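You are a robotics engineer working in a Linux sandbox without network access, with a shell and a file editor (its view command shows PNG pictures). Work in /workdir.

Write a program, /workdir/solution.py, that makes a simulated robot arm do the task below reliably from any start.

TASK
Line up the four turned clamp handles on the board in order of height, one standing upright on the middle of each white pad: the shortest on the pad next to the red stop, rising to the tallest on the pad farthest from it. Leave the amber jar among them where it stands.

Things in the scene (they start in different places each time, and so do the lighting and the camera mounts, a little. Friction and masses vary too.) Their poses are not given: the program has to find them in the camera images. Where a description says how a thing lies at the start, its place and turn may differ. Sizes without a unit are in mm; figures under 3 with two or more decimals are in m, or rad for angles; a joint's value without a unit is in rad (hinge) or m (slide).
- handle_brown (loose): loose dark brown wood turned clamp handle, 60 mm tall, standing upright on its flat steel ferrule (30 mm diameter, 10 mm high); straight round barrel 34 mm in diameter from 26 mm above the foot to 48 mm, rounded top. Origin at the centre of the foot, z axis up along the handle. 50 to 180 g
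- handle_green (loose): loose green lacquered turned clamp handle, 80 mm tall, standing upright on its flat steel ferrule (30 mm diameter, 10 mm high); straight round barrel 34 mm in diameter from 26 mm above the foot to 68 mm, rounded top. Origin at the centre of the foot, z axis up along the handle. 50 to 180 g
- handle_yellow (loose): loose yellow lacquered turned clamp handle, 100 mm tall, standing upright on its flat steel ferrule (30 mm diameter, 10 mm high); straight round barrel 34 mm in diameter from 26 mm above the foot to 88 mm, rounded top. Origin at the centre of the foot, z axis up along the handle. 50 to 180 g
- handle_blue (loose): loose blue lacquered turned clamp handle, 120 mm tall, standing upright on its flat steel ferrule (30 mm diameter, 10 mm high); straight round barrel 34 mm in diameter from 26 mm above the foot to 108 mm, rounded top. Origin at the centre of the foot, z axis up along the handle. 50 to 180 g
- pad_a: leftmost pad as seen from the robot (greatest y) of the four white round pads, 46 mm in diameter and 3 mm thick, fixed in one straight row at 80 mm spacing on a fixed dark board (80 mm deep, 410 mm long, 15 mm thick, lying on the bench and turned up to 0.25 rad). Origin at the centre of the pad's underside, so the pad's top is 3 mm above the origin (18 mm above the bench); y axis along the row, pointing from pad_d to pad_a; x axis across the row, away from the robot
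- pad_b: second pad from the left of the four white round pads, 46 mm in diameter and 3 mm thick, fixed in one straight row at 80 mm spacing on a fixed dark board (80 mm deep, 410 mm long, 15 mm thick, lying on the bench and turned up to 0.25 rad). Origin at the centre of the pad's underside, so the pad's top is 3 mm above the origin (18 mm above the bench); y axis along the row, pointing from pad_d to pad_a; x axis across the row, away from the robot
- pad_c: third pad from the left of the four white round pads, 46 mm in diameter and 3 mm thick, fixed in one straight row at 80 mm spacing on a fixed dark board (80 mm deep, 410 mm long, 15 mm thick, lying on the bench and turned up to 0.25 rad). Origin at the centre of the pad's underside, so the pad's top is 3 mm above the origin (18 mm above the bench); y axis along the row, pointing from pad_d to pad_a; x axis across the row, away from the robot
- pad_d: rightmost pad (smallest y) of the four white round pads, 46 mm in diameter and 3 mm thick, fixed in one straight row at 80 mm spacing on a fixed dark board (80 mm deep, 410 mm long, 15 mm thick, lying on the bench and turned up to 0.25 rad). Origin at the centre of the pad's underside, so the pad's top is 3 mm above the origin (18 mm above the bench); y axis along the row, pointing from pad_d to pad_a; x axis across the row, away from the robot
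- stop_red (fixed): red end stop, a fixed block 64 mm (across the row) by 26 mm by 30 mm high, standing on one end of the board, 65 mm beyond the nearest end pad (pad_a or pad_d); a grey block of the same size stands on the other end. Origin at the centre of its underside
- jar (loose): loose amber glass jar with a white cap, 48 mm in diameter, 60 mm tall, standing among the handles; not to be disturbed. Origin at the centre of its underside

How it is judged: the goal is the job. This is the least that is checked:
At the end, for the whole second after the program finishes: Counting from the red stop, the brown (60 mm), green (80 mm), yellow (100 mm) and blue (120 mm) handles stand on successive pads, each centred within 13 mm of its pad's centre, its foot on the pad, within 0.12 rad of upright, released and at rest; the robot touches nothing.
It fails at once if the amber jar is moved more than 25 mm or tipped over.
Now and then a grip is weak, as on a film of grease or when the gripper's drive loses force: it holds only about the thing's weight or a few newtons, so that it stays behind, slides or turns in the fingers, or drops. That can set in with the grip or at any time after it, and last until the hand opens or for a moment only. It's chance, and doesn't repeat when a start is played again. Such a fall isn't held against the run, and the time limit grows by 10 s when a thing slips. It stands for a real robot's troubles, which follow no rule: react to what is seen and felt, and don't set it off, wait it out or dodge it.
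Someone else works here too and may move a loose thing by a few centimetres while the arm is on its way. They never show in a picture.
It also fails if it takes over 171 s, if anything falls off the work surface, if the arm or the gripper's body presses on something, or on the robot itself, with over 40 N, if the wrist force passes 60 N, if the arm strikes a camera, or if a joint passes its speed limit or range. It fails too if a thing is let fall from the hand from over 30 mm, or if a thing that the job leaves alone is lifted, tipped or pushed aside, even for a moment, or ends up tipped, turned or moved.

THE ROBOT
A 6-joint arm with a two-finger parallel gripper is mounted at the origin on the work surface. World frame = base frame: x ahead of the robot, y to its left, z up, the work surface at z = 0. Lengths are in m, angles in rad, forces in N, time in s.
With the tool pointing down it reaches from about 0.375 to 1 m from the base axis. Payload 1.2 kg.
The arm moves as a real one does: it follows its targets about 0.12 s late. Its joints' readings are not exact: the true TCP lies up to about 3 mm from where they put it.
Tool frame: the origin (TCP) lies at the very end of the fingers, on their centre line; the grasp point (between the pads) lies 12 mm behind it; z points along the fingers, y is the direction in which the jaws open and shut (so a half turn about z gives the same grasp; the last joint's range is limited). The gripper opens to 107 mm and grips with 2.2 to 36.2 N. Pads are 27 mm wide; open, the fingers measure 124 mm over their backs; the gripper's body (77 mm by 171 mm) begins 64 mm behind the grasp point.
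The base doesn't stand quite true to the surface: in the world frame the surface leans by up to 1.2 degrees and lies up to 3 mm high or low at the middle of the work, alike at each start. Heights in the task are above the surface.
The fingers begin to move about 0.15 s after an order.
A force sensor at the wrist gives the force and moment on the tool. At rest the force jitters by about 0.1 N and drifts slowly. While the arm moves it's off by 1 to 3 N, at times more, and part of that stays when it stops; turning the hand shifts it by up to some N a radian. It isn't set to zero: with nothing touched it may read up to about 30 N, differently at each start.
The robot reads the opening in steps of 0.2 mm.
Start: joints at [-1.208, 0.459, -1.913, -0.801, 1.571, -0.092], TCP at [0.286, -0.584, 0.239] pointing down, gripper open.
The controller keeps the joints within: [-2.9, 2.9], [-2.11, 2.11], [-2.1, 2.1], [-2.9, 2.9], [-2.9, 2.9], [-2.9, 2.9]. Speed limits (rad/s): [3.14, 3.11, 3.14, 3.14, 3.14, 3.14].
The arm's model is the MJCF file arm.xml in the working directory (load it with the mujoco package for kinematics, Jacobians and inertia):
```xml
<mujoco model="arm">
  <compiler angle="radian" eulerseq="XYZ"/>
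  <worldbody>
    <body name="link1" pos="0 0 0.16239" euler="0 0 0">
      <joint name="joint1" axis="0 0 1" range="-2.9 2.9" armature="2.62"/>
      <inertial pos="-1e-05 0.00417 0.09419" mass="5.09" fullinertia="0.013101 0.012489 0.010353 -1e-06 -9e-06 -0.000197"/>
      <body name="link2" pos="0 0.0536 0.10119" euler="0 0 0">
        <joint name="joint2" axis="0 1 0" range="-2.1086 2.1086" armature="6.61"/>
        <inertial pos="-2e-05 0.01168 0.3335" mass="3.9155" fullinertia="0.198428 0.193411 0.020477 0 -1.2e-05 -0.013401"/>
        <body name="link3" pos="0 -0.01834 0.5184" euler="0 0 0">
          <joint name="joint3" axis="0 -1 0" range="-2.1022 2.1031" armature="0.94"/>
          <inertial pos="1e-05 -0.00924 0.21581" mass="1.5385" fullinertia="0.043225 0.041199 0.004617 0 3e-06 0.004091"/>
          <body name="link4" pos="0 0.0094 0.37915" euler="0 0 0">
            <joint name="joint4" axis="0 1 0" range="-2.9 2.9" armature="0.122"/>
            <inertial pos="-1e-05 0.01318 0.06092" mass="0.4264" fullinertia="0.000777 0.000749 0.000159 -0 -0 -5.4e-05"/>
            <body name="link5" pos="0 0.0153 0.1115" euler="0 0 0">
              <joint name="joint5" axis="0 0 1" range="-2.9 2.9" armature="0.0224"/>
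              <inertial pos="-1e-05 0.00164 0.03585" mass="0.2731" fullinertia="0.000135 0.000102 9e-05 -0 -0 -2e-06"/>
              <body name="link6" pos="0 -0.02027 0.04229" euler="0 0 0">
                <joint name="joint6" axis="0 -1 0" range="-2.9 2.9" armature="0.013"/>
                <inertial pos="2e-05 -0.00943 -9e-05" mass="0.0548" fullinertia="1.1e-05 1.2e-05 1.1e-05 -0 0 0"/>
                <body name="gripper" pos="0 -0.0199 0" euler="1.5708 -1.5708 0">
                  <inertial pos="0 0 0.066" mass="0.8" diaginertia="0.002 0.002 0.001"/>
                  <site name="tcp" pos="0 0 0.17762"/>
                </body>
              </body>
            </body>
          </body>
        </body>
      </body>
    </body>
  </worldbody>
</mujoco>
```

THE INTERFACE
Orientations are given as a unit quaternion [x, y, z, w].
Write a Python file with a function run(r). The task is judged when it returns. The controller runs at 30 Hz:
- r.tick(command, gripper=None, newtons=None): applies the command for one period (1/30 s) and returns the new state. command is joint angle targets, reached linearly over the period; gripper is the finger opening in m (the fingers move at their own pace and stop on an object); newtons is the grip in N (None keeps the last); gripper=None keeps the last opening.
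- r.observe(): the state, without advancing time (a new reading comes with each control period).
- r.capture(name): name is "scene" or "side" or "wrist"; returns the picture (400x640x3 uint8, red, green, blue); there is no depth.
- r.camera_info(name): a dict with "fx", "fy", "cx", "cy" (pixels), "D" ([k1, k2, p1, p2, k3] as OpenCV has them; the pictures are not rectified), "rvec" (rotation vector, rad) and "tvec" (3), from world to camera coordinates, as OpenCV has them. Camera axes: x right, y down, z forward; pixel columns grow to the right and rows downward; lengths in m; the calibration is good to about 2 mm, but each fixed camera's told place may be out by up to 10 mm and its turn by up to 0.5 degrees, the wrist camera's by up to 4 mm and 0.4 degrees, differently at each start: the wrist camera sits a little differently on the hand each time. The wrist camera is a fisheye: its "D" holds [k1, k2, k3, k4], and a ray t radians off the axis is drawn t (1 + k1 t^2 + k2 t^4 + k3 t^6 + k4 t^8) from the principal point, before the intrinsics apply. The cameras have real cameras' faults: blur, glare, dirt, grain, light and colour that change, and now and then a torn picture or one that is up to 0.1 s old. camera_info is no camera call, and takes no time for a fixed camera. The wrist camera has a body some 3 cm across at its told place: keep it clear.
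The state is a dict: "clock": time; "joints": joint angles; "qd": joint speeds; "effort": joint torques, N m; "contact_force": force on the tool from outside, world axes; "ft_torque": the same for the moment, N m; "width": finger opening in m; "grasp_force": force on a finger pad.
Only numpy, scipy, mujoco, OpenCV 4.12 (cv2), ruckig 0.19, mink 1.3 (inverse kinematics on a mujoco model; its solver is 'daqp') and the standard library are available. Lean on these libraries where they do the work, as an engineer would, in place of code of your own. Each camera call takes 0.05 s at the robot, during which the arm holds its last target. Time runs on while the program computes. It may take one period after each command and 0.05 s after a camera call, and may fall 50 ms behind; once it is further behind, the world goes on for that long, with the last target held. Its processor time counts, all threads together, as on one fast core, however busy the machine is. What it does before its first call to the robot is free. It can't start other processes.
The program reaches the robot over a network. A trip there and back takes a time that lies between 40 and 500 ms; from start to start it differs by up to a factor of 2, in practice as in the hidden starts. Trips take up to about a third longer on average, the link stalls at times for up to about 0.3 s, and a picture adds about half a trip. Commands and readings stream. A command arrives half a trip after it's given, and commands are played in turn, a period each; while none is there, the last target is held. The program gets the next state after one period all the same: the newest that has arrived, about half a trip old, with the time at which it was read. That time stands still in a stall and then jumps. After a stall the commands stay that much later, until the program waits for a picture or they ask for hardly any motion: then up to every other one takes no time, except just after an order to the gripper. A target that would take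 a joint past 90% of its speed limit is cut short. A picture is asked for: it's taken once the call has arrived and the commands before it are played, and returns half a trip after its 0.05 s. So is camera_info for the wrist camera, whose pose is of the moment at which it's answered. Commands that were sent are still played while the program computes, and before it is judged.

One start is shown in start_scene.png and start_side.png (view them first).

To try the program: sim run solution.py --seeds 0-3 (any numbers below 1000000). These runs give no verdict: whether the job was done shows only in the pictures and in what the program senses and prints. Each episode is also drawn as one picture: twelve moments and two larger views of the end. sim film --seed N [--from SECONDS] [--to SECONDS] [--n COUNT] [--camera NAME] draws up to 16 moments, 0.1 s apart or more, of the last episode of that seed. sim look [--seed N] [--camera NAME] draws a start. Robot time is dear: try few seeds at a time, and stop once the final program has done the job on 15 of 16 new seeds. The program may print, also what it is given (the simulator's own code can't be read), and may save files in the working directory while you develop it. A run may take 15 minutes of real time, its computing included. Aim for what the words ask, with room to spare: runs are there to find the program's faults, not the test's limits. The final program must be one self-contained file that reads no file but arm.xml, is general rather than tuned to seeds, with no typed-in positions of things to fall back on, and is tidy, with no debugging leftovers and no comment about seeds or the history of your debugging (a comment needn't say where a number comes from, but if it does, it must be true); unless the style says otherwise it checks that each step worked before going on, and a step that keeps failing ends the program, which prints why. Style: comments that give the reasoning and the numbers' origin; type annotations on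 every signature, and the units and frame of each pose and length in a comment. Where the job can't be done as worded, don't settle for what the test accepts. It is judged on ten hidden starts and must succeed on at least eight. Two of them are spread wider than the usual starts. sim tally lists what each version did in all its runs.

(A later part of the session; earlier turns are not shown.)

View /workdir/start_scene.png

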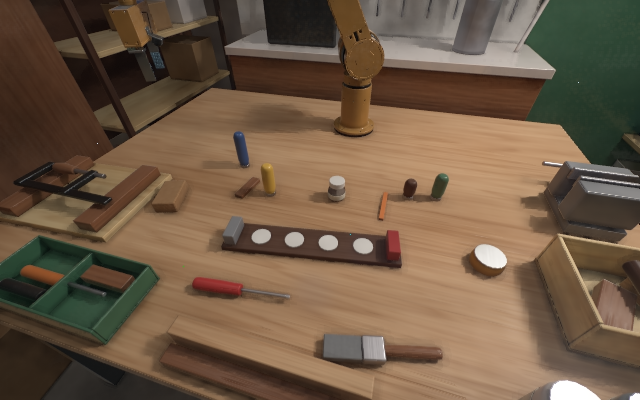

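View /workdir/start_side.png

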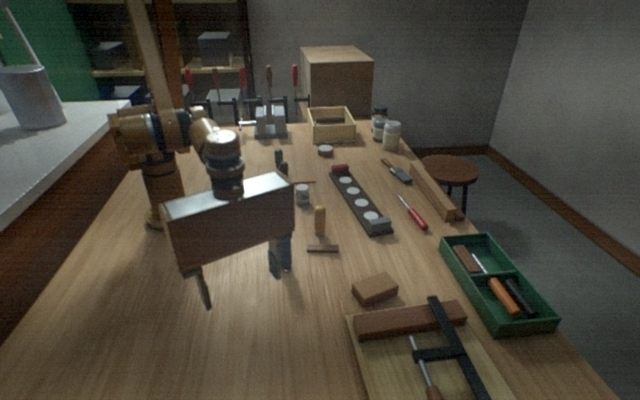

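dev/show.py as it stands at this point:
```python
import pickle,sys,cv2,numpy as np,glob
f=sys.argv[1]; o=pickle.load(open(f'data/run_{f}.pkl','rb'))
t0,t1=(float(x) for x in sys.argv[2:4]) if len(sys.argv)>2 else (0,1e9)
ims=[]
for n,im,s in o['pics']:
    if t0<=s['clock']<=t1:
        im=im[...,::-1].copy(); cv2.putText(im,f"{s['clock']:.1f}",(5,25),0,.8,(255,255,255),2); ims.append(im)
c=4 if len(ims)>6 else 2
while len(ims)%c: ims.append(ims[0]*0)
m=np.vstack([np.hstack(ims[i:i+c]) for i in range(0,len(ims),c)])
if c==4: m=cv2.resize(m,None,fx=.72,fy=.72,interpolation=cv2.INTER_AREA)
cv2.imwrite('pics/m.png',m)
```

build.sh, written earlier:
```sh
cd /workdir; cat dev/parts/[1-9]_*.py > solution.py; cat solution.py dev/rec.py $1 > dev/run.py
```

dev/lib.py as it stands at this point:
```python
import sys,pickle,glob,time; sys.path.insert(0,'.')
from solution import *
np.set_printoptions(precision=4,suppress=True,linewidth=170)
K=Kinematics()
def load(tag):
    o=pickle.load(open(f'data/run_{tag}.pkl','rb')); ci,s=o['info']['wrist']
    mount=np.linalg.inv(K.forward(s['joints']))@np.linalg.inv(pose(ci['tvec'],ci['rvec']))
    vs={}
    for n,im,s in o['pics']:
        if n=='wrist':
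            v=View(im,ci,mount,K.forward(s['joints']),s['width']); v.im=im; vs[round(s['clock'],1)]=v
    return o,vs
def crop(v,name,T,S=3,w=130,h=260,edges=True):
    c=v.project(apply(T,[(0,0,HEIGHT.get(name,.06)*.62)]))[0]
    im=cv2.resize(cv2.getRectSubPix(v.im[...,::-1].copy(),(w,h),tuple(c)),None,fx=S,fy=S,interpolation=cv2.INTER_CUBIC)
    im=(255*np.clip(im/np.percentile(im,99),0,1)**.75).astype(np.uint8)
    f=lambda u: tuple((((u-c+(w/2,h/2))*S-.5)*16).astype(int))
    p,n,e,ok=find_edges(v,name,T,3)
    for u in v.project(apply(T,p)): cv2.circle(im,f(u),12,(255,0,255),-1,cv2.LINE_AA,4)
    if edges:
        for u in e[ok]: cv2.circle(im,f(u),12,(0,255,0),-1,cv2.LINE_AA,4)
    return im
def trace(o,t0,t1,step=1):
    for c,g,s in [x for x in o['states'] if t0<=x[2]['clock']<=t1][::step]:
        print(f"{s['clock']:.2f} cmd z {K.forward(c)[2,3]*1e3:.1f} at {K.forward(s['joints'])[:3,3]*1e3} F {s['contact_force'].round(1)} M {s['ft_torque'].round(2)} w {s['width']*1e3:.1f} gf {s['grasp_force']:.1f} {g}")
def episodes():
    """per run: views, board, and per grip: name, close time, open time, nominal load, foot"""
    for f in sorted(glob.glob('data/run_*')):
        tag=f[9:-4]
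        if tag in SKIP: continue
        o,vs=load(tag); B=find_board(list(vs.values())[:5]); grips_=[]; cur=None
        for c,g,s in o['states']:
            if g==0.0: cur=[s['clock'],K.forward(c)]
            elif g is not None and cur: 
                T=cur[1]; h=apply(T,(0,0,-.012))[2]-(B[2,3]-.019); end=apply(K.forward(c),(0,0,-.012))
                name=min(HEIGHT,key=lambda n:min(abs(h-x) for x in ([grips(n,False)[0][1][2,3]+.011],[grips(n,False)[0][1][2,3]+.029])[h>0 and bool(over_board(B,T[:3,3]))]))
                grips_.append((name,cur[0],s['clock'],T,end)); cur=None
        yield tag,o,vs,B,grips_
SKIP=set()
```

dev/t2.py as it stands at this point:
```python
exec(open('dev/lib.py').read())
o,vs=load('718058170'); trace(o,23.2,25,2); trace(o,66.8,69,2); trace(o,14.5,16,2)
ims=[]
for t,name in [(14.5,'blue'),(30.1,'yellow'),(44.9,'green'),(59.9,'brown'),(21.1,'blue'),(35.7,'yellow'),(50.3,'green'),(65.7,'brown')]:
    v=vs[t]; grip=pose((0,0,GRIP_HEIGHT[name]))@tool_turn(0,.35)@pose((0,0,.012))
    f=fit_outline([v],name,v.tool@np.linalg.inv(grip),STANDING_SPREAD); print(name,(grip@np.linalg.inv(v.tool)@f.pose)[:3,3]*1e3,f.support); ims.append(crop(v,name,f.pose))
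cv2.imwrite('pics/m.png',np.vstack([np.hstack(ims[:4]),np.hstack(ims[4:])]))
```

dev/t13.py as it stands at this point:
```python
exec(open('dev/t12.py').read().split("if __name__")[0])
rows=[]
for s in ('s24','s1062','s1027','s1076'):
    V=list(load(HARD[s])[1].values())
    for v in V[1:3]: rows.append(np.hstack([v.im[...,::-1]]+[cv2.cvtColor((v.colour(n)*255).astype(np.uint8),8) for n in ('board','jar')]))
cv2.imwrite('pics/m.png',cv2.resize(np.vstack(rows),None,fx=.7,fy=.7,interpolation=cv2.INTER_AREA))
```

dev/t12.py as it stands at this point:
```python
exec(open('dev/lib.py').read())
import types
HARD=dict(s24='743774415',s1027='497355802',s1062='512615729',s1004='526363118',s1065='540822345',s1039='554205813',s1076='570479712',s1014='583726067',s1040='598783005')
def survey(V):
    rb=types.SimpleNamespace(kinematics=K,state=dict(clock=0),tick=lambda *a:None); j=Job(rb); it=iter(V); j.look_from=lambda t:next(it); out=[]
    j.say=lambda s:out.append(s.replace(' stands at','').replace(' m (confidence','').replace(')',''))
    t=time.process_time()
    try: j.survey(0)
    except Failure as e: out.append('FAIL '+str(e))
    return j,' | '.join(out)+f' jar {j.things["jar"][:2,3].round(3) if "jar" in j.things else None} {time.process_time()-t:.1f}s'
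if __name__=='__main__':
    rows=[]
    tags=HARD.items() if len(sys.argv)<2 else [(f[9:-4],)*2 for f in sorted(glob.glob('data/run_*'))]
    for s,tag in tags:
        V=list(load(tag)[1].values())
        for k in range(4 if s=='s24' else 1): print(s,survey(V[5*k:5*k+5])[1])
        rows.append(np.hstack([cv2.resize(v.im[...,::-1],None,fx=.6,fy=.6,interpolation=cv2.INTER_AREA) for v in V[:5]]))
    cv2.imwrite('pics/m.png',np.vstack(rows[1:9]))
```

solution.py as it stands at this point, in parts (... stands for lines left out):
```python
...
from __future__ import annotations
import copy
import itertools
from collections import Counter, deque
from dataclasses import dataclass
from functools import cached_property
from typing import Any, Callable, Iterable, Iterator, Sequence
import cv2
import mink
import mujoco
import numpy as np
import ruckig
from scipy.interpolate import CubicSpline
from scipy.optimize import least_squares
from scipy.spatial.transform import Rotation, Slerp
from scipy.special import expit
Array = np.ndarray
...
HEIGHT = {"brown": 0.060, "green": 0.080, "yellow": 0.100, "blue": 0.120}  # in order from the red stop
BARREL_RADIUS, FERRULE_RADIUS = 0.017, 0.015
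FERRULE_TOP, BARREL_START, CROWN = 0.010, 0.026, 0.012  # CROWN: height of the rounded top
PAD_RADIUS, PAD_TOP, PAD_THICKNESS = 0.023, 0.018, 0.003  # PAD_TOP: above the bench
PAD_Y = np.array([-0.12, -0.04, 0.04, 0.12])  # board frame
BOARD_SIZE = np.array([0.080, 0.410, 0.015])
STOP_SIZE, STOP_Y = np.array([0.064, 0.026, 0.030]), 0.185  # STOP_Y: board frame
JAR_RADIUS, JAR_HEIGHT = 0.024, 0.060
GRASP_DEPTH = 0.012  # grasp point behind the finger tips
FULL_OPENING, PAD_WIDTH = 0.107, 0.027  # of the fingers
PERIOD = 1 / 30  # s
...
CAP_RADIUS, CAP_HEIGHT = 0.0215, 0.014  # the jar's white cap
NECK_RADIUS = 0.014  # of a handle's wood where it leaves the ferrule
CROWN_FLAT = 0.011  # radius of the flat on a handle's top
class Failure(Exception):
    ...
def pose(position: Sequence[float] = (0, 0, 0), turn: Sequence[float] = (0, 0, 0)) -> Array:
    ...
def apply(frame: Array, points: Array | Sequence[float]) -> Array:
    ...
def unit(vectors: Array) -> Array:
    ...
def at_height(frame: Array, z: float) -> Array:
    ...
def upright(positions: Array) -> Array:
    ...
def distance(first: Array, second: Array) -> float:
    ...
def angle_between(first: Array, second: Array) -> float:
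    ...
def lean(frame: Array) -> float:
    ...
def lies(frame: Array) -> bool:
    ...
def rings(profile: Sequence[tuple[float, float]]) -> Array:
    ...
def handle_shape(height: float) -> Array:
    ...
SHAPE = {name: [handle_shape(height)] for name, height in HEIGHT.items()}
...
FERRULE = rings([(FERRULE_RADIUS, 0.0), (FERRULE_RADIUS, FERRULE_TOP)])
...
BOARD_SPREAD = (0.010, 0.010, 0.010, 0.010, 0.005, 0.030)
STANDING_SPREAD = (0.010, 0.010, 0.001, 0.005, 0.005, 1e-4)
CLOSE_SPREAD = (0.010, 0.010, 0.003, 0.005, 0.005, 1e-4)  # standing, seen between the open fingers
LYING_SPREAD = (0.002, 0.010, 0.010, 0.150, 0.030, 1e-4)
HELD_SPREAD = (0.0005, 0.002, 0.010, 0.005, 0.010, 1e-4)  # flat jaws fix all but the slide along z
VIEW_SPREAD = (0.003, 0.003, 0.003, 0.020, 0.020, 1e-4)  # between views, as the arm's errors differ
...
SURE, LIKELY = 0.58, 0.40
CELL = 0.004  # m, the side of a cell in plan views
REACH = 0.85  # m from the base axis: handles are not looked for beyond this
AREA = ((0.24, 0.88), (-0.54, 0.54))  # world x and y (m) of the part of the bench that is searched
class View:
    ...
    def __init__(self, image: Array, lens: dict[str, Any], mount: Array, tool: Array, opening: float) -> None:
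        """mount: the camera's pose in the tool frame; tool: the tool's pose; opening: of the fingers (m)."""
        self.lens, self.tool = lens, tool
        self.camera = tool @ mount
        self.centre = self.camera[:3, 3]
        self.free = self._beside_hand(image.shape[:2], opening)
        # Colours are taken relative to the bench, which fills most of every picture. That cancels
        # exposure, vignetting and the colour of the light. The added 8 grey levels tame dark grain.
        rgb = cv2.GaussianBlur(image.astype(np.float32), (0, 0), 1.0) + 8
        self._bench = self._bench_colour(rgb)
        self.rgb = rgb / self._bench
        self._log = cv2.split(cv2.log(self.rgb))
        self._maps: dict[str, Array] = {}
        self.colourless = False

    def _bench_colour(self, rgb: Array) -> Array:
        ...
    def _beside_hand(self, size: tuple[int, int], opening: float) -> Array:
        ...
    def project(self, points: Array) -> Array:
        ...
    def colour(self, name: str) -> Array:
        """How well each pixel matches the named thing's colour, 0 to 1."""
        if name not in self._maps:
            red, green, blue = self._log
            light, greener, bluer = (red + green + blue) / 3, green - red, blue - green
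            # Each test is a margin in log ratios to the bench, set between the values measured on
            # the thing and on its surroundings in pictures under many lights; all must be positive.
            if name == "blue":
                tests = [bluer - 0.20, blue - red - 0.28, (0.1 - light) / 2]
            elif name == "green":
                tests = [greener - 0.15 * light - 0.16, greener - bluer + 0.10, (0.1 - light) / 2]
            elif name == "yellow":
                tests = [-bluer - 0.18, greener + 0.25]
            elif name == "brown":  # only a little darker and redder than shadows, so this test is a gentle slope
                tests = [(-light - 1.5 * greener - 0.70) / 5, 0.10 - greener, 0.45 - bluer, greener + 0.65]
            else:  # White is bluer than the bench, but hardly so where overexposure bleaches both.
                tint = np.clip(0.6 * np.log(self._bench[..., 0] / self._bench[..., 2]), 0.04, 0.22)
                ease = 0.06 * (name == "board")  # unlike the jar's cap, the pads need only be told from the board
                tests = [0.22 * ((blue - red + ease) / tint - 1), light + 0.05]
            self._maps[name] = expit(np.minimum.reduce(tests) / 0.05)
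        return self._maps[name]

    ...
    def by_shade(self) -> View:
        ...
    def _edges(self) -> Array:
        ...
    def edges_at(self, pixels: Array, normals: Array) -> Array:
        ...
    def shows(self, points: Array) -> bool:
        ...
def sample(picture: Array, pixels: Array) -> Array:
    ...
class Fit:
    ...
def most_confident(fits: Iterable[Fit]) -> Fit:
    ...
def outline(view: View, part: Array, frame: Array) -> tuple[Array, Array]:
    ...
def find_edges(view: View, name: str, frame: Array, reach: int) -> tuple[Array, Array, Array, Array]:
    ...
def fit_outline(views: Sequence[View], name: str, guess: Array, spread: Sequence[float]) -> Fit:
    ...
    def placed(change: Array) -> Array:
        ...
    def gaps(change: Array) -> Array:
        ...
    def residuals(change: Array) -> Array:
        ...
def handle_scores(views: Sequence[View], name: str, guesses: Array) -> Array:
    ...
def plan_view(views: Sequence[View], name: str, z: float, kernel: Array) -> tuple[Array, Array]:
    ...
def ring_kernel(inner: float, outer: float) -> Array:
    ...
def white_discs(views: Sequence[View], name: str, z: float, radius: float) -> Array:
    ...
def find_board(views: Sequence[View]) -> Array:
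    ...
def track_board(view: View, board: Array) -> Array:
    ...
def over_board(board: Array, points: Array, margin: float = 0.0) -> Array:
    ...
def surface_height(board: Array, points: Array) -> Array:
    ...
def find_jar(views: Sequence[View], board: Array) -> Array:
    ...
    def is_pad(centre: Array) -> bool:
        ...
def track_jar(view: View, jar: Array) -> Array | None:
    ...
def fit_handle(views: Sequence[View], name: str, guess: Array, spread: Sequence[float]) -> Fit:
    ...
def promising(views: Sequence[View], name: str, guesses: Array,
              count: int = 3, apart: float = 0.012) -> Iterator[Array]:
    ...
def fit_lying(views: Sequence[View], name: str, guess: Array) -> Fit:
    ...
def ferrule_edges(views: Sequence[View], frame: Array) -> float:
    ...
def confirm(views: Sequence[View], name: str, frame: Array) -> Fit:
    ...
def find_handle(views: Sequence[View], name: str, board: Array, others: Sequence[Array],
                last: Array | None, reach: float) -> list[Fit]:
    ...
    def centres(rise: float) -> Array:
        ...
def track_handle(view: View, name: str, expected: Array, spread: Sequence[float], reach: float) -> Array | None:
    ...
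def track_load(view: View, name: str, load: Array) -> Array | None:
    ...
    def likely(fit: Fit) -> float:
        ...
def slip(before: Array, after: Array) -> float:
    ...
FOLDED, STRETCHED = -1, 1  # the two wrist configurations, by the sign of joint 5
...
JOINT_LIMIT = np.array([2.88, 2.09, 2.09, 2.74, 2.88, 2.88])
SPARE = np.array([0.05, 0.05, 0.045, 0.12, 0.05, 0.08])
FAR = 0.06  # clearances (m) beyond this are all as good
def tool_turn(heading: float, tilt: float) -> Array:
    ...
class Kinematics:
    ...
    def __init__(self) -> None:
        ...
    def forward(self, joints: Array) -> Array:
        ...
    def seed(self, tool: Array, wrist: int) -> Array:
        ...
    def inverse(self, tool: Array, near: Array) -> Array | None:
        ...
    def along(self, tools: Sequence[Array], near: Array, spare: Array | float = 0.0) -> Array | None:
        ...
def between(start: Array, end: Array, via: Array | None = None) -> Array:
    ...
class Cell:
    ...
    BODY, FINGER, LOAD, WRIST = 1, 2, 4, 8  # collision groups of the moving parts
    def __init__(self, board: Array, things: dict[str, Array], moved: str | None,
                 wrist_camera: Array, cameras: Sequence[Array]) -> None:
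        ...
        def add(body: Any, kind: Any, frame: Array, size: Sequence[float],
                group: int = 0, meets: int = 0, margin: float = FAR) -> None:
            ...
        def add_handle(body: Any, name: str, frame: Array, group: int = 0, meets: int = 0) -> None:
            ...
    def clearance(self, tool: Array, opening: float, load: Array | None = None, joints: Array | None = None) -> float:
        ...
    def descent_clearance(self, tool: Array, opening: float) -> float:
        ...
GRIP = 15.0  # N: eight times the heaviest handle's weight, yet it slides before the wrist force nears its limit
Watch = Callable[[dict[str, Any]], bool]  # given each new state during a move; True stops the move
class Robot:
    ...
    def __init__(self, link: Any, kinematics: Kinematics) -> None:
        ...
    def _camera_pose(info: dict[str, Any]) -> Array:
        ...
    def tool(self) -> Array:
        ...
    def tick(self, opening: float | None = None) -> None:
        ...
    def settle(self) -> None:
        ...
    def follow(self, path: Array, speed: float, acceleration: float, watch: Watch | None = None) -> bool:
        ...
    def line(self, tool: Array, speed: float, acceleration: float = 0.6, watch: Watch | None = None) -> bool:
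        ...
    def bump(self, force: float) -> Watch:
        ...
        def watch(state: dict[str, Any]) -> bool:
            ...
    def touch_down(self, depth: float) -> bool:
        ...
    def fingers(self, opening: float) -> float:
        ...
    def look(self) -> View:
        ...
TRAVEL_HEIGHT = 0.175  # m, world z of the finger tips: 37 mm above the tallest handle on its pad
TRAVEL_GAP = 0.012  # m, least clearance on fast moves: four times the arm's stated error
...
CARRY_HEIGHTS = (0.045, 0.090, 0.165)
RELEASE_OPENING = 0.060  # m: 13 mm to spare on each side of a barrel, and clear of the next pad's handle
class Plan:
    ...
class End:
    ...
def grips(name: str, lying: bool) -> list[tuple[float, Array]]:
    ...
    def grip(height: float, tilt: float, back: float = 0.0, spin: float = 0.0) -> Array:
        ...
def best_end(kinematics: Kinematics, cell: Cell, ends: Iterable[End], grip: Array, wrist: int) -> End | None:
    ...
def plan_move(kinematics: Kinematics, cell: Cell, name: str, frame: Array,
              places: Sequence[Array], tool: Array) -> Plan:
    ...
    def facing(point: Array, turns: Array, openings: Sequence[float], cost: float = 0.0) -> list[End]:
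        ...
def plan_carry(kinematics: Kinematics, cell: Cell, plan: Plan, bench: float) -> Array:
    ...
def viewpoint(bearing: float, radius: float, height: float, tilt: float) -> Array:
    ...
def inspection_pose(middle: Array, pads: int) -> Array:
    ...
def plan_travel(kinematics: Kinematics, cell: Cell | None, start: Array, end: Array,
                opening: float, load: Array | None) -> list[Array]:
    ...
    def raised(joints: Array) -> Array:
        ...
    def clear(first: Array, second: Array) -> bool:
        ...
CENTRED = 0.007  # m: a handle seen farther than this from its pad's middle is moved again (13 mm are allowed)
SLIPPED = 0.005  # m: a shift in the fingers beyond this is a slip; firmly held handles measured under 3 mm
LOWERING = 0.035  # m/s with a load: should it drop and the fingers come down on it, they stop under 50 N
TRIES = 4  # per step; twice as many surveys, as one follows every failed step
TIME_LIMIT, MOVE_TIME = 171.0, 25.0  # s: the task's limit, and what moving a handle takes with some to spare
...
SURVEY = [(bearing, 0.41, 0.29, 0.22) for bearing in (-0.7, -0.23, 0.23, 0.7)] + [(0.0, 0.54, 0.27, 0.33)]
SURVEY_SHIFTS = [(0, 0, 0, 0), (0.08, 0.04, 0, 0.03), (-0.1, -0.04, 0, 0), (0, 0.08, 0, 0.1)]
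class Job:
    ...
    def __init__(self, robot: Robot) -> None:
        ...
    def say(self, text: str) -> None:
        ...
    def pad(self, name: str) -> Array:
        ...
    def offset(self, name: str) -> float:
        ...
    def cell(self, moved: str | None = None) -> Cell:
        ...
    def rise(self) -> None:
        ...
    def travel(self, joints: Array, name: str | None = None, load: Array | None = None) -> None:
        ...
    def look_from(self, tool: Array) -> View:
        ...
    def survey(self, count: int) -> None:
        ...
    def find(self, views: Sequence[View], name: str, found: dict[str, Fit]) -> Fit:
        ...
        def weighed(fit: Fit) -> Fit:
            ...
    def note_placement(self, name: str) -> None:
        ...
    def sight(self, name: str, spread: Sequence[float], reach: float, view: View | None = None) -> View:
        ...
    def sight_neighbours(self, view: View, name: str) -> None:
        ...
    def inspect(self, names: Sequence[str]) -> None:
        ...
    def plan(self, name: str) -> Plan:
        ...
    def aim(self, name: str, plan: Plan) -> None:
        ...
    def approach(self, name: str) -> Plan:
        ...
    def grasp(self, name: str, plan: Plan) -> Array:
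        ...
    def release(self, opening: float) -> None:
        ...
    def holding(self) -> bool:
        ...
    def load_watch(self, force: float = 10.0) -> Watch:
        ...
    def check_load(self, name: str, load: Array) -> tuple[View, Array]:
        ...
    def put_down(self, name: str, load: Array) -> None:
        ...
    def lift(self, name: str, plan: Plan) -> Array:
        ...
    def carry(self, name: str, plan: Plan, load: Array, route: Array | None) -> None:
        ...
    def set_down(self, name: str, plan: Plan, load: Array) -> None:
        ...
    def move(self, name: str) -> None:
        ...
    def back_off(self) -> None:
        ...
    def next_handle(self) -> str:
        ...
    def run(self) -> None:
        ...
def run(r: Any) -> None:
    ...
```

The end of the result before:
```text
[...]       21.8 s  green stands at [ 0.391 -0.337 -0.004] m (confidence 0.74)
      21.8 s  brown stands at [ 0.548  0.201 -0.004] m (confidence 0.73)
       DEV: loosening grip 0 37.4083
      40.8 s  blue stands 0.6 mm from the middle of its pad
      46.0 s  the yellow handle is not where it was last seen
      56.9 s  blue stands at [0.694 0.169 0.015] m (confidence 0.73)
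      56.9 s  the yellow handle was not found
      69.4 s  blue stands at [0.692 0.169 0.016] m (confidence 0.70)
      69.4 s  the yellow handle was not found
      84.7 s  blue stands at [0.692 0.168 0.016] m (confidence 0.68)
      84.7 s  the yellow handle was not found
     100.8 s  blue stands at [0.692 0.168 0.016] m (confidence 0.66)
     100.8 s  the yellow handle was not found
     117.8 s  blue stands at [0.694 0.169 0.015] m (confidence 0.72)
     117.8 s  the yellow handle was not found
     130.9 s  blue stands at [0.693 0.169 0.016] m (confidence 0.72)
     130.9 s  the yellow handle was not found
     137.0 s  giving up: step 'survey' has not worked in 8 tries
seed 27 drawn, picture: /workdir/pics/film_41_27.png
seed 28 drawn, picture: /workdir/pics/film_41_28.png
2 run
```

```bash
cd /workdir && python dev/show.py 071211092 0 48
```

View /workdir/pics/m.png

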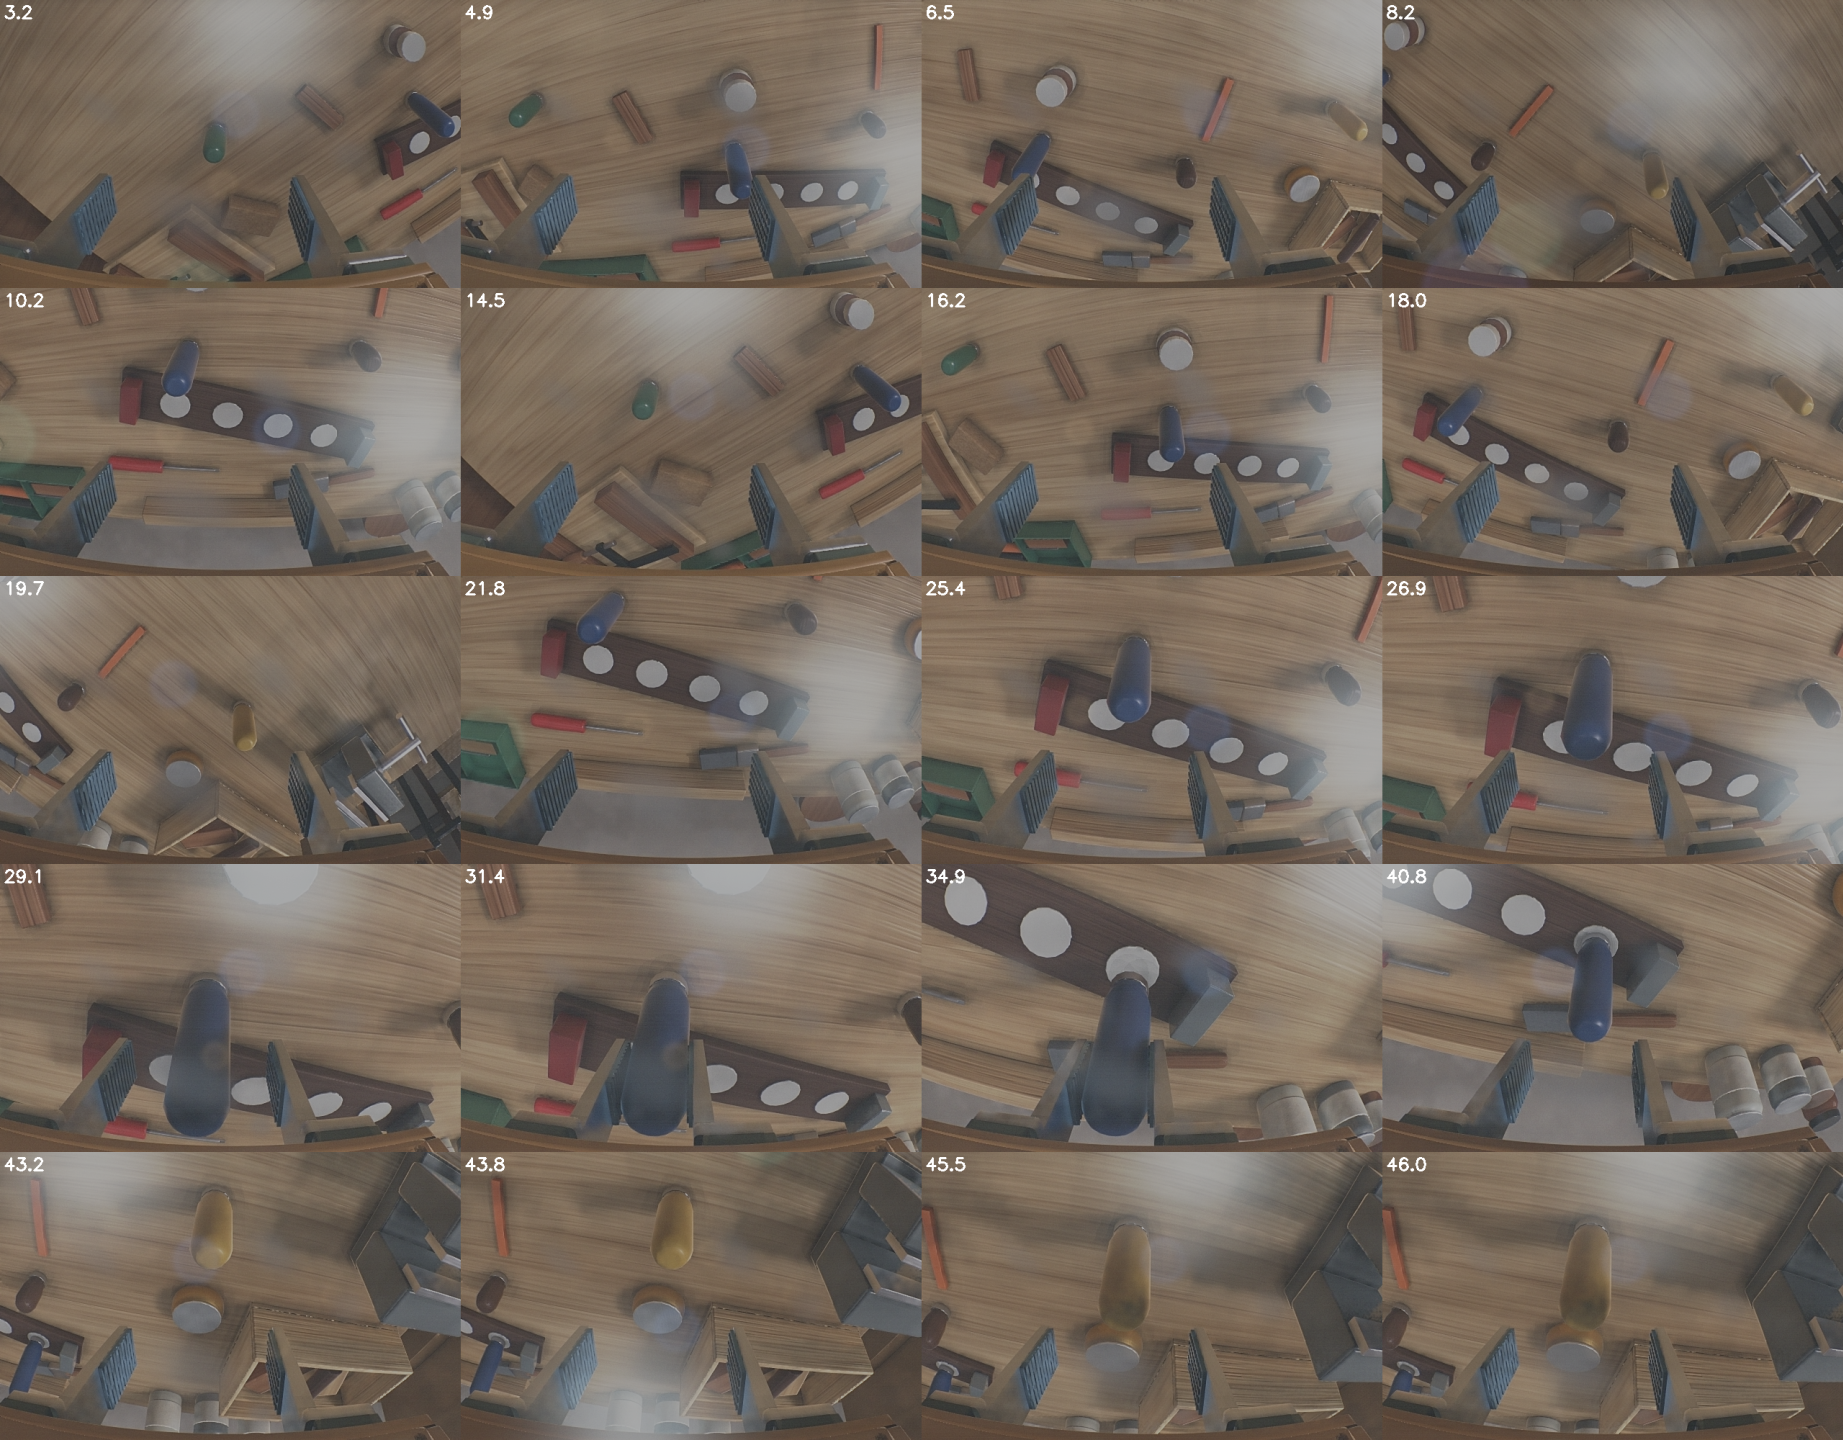

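```bash
cd /workdir && cat > dev/t17.py <<'E'
import pickle,glob,numpy as np,cv2
for f in sorted(glob.glob('data/run_*')):
    o=pickle.load(open(f,'rb')); ims=[im for n,im,s in o['pics'] if n=='wrist']; R=[]
    for im in ims:
        b=cv2.GaussianBlur(im,(0,0),1.0)[::2,::2].reshape(-1,3); R.append([*np.percentile(b,0.5,axis=0),*np.median(b,0)])
    R=np.array(R); r=R[:,:3].mean(1)/R[:,3:].mean(1)
    print(f[9:-4],np.median(R,0).round(),'ratio',np.percentile(r,[0,50,100]).round(2))
E
python dev/t17.py
cat > dev/t18.py <<'E'
exec(open('dev/lib.py').read())
o,vs=load('071211092'); rows=[]
for t in (6.5,8.2,19.7,43.2,45.5):
    v=vs[t]; P=pose((.379,.428,-.003)); f=fit_handle([v],'yellow',P,STANDING_SPREAD); g=fit_outline([v],'yellow',P,STANDING_SPREAD); print(t,f.confidence,g.confidence,np.log(sample(v.rgb,v.project(apply(f.pose,[[(0,0,z) for z in (.03,.05,.07,.09)]])))[0]).round(2).tolist())
    rows.append(np.hstack([v.im[...,::-1],np.clip(v.rgb[...,::-1]*128,0,255).astype(np.uint8),np.dstack([(v.colour('yellow')*255).astype(np.uint8)]*2+[(v._edges.max(0)*255).astype(np.uint8)])]))
cv2.imwrite('pics/m.png',np.vstack(rows))
E
python dev/t18.py
```

View /workdir/pics/m.png

```text
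071210673 [ 24.  14.   8. 141. 106.  79.] ratio [0.1  0.14 0.21]
071211092 [ 54.  56.  54. 119. 105.  90.] ratio [0.48 0.52 0.57]
071211202 [ 41.  40.  37. 140. 114.  86.] ratio [0.29 0.35 0.4 ]
071211759 [ 46.  44.  39. 153. 129. 104.] ratio [0.27 0.34 0.4 ]
223164054 [ 28.  24.  20. 134. 113.  90.] ratio [0.15 0.22 0.27]
223164259 [ 23.  19.  15. 137. 120. 106.] ratio [0.09 0.16 0.25]
223175555 [ 34.  30.  26. 144. 122. 100.] ratio [0.18 0.24 0.3 ]
223214767 [ 22.  19.  11. 117.  89.  57.] ratio [0.09 0.2  0.28]
248421738 [20. 19. 16. 96. 81. 64.] ratio [0.16 0.23 0.26]
248422791 [18. 11.  6. 97. 78. 58.] ratio [0.03 0.15 0.22]
248446541 [18. 16. 13. 94. 78. 62.] ratio [0.11 0.2  0.3 ]
248448295 [18. 14. 11. 97. 83. 64.] ratio [0.08 0.17 0.21]
497355802 [ 54.  42.  30. 171. 158. 123.] ratio [0.22 0.28 0.34]
512615729 [ 49.  42.  33. 170. 162. 140.] ratio [0.21 0.26 0.29]
526363118 [ 37.  41.  28. 170. 164. 127.] ratio [0.21 0.23 0.28]
540822345 [ 39.  32.  15. 162. 134.  82.] ratio [0.14 0.23 0.31]
554205813 [ 26.  23.  15. 138. 112.  81.] ratio [0.12 0.18 0.23]
570479712 [ 23.  19.  15. 110.  92.  70.] ratio [0.18 0.19 0.26]
583726067 [ 17.  12.   6. 106.  93.  70.] ratio [0.1  0.12 0.16]
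598783005 [20. 18. 11. 97. 74. 52.] ratio [0.13 0.22 0.28]
718058170 [ 19.  18.  15. 125. 103.  81.] ratio [0.1  0.17 0.2 ]
743774415 [ 51.  42.  30. 171. 164. 141.] ratio [0.18 0.26 0.32]
743775720 [ 45.  42.  35. 170. 160. 131.] ratio [0.18 0.26 0.36]
839218146 [ 27.  24.  17. 147. 122.  95.] ratio [0.14 0.2  0.27]
839218177 [ 26.  23.  19. 149. 123.  96.] ratio [0.12 0.19 0.27]
839375052 [17. 14. 10. 90. 75. 62.] ratio [0.07 0.18 0.26]
839441769 [ 25.  24.  17. 153. 132. 101.] ratio [0.13 0.17 0.23]
901350815 [ 23.  19.  11. 116.  88.  57.] ratio [0.07 0.2  0.26]
901352103 [ 24.  17.  13. 134. 117. 105.] ratio [0.08 0.16 0.25]
901352256 [ 28.  24.  20. 135. 114.  91.] ratio [0.15 0.22 0.29]
901498787 [27. 27. 25. 96. 84. 64.] ratio [0.26 0.32 0.42]
945635068 [ 43.  42.  34. 170. 162. 140.] ratio [0.19 0.26 0.29]
945643722 [ 49.  38.  29. 171. 163. 142.] ratio [0.1  0.24 0.36]
6.5 0.28307638703216115 0.40625 [[-0.17000000178813934, -0.18000000715255737, -0.17000000178813934], [-0.15000000596046448, -0.1599999964237213, -0.18000000715255737], [-0.14000000059604645, -0.17000000178813934, -0.1899999976158142], [0.019999999552965164, 0.009999999776482582, -0.09000000357627869]]
8.2 0.26624571315348516 0.3157894736842105 [[-0.15000000596046448, -0.1599999964237213, -0.1599999964237213], [-0.20000000298023224, -0.2199999988079071, -0.2199999988079071], [-0.23999999463558197, -0.27000001072883606, -0.27000001072883606], [0.05000000074505806, 0.019999999552965164, -0.14000000059604645]]
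19.7 0.4584078287390591 0.546875 [[-0.20999999344348907, -0.27000001072883606, -0.36000001430511475], [-0.25, -0.28999999165534973, -0.36000001430511475], [-0.25, -0.28999999165534973, -0.3799999952316284], [0.09000000357627869, 0.05999999865889549, -0.14000000059604645]]
43.2 0.3257287257263154 0.359375 [[-0.20000000298023224, -0.25, -0.33000001311302185], [-0.20000000298023224, -0.23999999463558197, -0.3199999928474426], [-0.07000000029802322, -0.10000000149011612, -0.2199999988079071], [0.10999999940395355, 0.10999999940395355, 0.05999999865889549]]
45.5 0.11823628913715797 0.15625 [[-0.17000000178813934, -0.20000000298023224, -0.25999999046325684], [-0.23000000417232513, -0.25999999046325684, -0.33000001311302185], [-0.27000001072883606, -0.30000001192092896, -0.3400000035762787], [-0.3499999940395355, -0.3100000023841858, -0.3400000035762787]]
```

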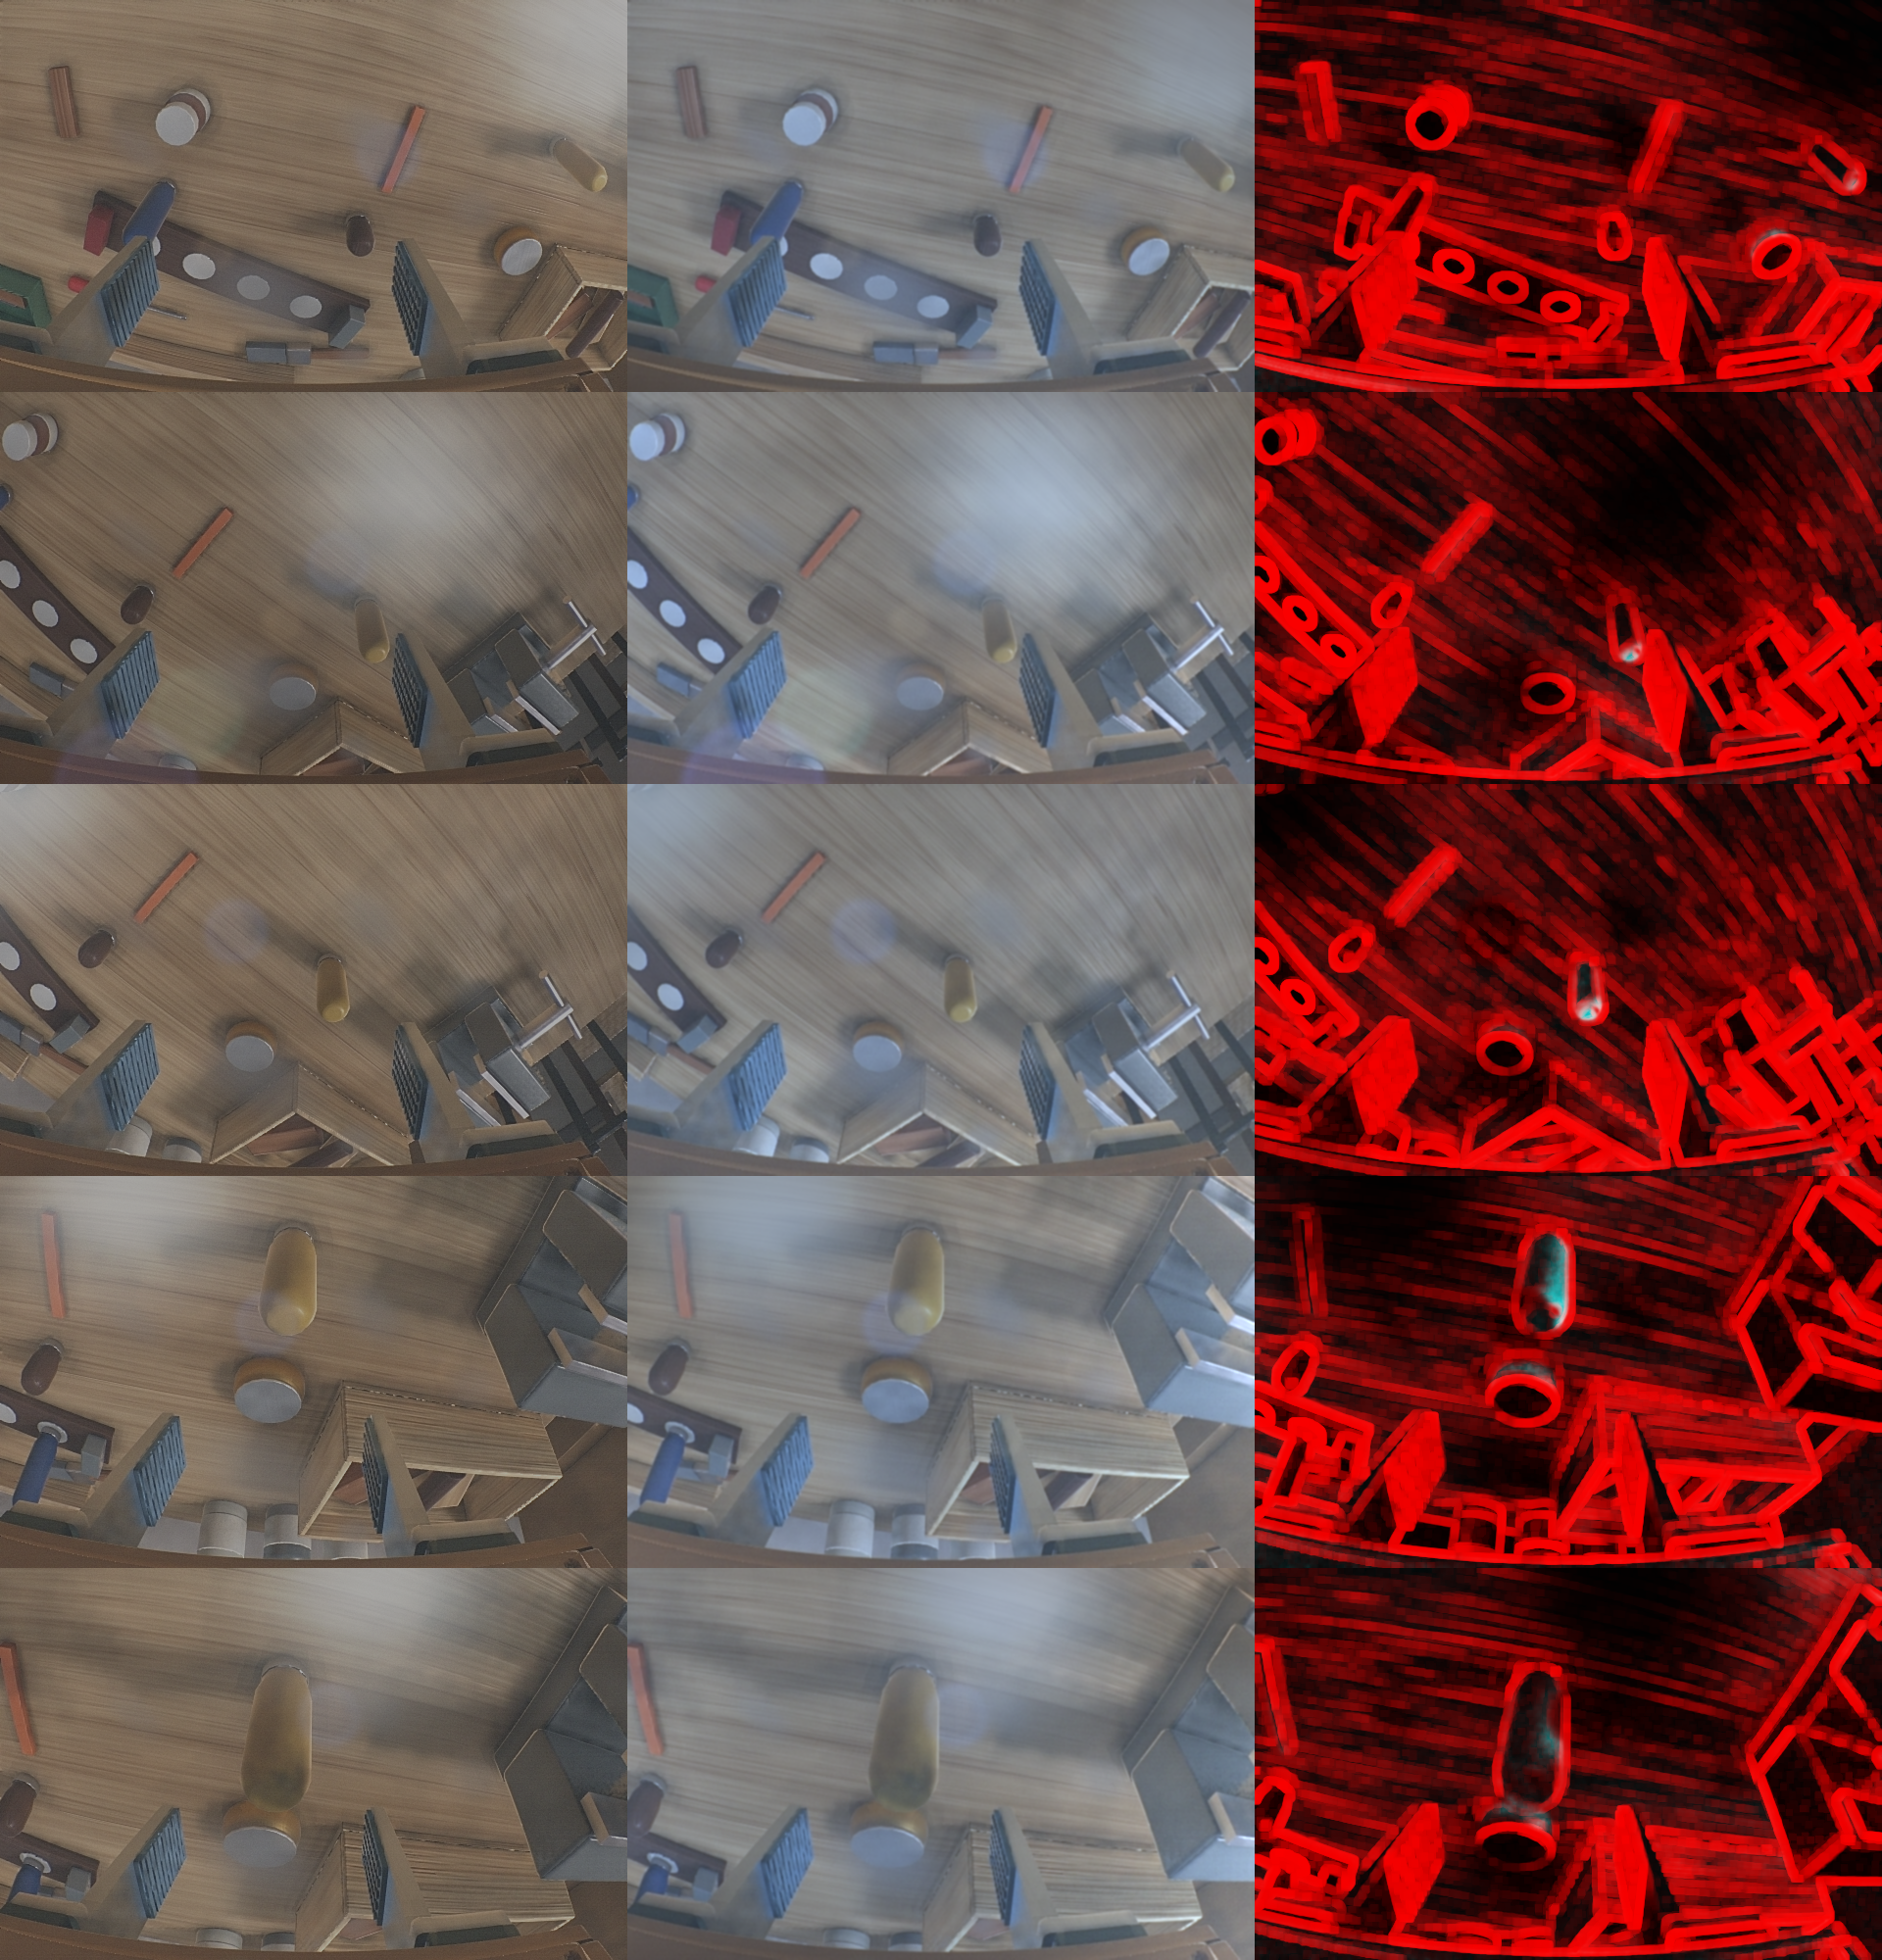

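```bash
cd /workdir && cat > dev/bench.py <<'E'
"""true / best false survey confidence, and close-look confidences, per run. argv: pairs of source substitutions"""
import sys
src=open('solution.py').read()
for a,b in zip(sys.argv[1::2],sys.argv[2::2]):
    assert a in src,a; src=src.replace(a,b)
import types,os; m=types.ModuleType('solution'); sys.modules['solution']=m; exec(src,m.__dict__)
exec(open('dev/t12.py').read().split("if __name__")[0])
from multiprocessing import Pool
DUP={'901350815','901352103','901352256','743774415','512615729'}
def truth(tag,V):
    f=f'data/truth_{tag}.pkl'
    if not os.path.exists(f):
        j,txt=survey(V[5:10] if tag=='071211092' else V[:5]); assert 'FAIL' not in txt,(tag,txt); pickle.dump((j.board,j.things),open(f,'wb'))
    return pickle.load(open(f,'rb'))
def best(w,n,P,reach,sp=STANDING_SPREAD):
    f=fit_handle([w],n,P,sp)
    if f.confidence>.7: return f
    st=np.arange(-reach,reach+.001,.003); G=upright(np.dstack(np.meshgrid(st,st,0)).reshape(-1,3))@P
    return most_confident([f]+[fit_handle([w],n,g,sp) for g in promising([w],n,G)])
def one(tag):
    o,vs=load(tag); V=list(vs.values()); B,th=truth(tag,V); R={}
    try: b=find_board(V[:5]); ok=distance(b,B)<.005 and angle_between(b,B)<.1 and distance(find_jar(V[:5],b),th['jar'])<.005
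    except Failure: ok=False
    for n in HEIGHT:
        F=find_handle(V[:5],n,B,[f for k,f in th.items() if k!=n],None,9)
        good=most_confident(f for f in F if distance(f.pose,th[n])<.008).confidence; bad=most_confident(f for f in F if distance(f.pose,th[n])>=.008).confidence
        close=[]
        for v in V[5:]:
            if v.tool[2,3]<.18 and np.linalg.norm((v.tool[:2,3]-th[n][:2,3]))<.05:
                if [s['width'] for k,im,s in o['pics'] if im is v.im][0]<.04: break
                close.append(best(v,n,th[n],.045,CLOSE_SPREAD if v.tool[2,3]<HEIGHT[n] else STANDING_SPREAD).confidence)
        R[n]=(good,bad,min(close[:4],default=np.nan))
    return tag,ok,R
res=Pool(4).map(one,[f[9:-4] for f in sorted(glob.glob('data/run_*')) if f[9:-4] not in DUP],1)
print('board/jar failures',[t for t,ok,R in res if not ok])
for n in HEIGHT:
    A=np.array([R[n] for t,ok,R in res]); low=lambda x:np.sort(x)[:4].round(2)
    print(f'{n:7}true {low(A[:,0])} mean {A[:,0].mean():.3f} false {np.sort(A[:,1])[::-1][:3].round(2)} margin {low(A[:,0]-A[:,1])} close {low(A[:,2])} mean {np.nanmean(A[:,2]):.3f}')
print('s28',{n:np.round(x,2).tolist() for n,x in [R for t,ok,R in res if t=='071211092'][0].items()})
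E
export OMP_NUM_THREADS=1; time python dev/bench.py
python - <<'E'
def rep(a,b):
    global s
    assert s.count(a)==1,a; s=s.replace(a,b)
p='dev/parts/2_vision.py'; s=open(p).read()
rep("""        # Colours are taken relative to the bench, which fills most of every picture. That cancels
        # exposure, vignetting and the colour of the light. The added 8 grey levels tame dark grain.
        rgb = cv2.GaussianBlur(image.astype(np.float32), (0, 0), 1.0) + 8
""","""        # Lens flare lays a grey veil over the picture. In clear sample pictures the darkest parts had a
        # fifth of the median brightness, so any more is taken off. The added 8 grey levels tame dark grain.
        rgb = cv2.GaussianBlur(image.astype(np.float32), (0, 0), 1.0)
        black, middle = np.percentile(rgb[::2, ::2].mean(axis=2), (0.5, 50))
        rgb = np.maximum(rgb - float(max(black - 0.2 * middle, 0) / 0.8), 0) + 8
        # Colours are taken relative to the bench, which fills most of every picture. That cancels
        # exposure, vignetting and the colour of the light.
""")
open(p,'w').write(s)
E
sh dev/build.sh; python dev/bench.py; python dev/bench.py "-bluer - 0.18" "-bluer - 0.12"
```

```text
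board/jar failures []
brown  true [0.   0.6  0.7  0.72] mean 0.770 false [0.59 0.48 0.48] margin [-0.35  0.24  0.24  0.25] close [0.57 0.59 0.6  0.61] mean 0.701
green  true [0.   0.67 0.75 0.75] mean 0.784 false [0.25 0.   0.  ] margin [-0.25  0.67  0.75  0.75] close [0.3  0.61 0.68 0.7 ] mean 0.741
yellow true [0.   0.58 0.61 0.64] mean 0.742 false [0. 0. 0.] margin [0.   0.58 0.61 0.64] close [0.17 0.55 0.59 0.6 ] mean 0.736
blue   true [0.7  0.72 0.73 0.74] mean 0.821 false [0. 0. 0.] margin [0.7  0.72 0.73 0.74] close [0.53 0.57 0.63 0.63] mean 0.762
s28 {'brown': [0.0, 0.35, nan], 'green': [0.78, 0.0, nan], 'yellow': [0.0, 0.0, 0.17], 'blue': [0.73, 0.0, 0.57]}
board/jar failures []
brown  true [0.66 0.7  0.72 0.73] mean 0.805 false [0.56 0.5  0.48] margin [0.17 0.26 0.27 0.27] close [0.6  0.62 0.62 0.65] mean 0.720
green  true [0.   0.7  0.76 0.76] mean 0.792 false [0.26 0.   0.  ] margin [-0.26  0.7   0.76  0.76] close [0.33 0.67 0.69 0.71] mean 0.753
yellow true [0.43 0.51 0.59 0.66] mean 0.766 false [0.28 0.09 0.  ] margin [0.32 0.34 0.51 0.66] close [0.44 0.48 0.59 0.6 ] mean 0.754
blue   true [0.74 0.75 0.75 0.76] mean 0.836 false [0. 0. 0.] margin [0.74 0.75 0.75 0.76] close [0.55 0.65 0.67 0.71] mean 0.777
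s28 {'brown': [0.66, 0.5, nan], 'green': [0.81, 0.0, nan], 'yellow': [0.43, 0.09, 0.44], 'blue': [0.82, 0.0, 0.73]}
board/jar failures []
brown  true [0.66 0.7  0.72 0.73] mean 0.805 false [0.56 0.5  0.48] margin [0.17 0.26 0.27 0.27] close [0.6  0.62 0.62 0.65] mean 0.720
green  true [0.   0.7  0.76 0.76] mean 0.792 false [0.26 0.   0.  ] margin [-0.26  0.7   0.76  0.76] close [0.33 0.67 0.69 0.71] mean 0.753
yellow true [0.4  0.48 0.58 0.65] mean 0.755 false [0.21 0.2  0.19] margin [0.22 0.38 0.47 0.48] close [0.28 0.46 0.53 0.57] mean 0.733
blue   true [0.74 0.75 0.75 0.76] mean 0.836 false [0. 0. 0.] margin [0.74 0.75 0.75 0.76] close [0.55 0.65 0.67 0.71] mean 0.777
s28 {'brown': [0.66, 0.5, nan], 'green': [0.81, 0.0, nan], 'yellow': [0.48, 0.0, 0.53], 'blue': [0.82, 0.0, 0.73]}

real	0m49.867s
user	2m37.720s
sys	0m22.276s
```

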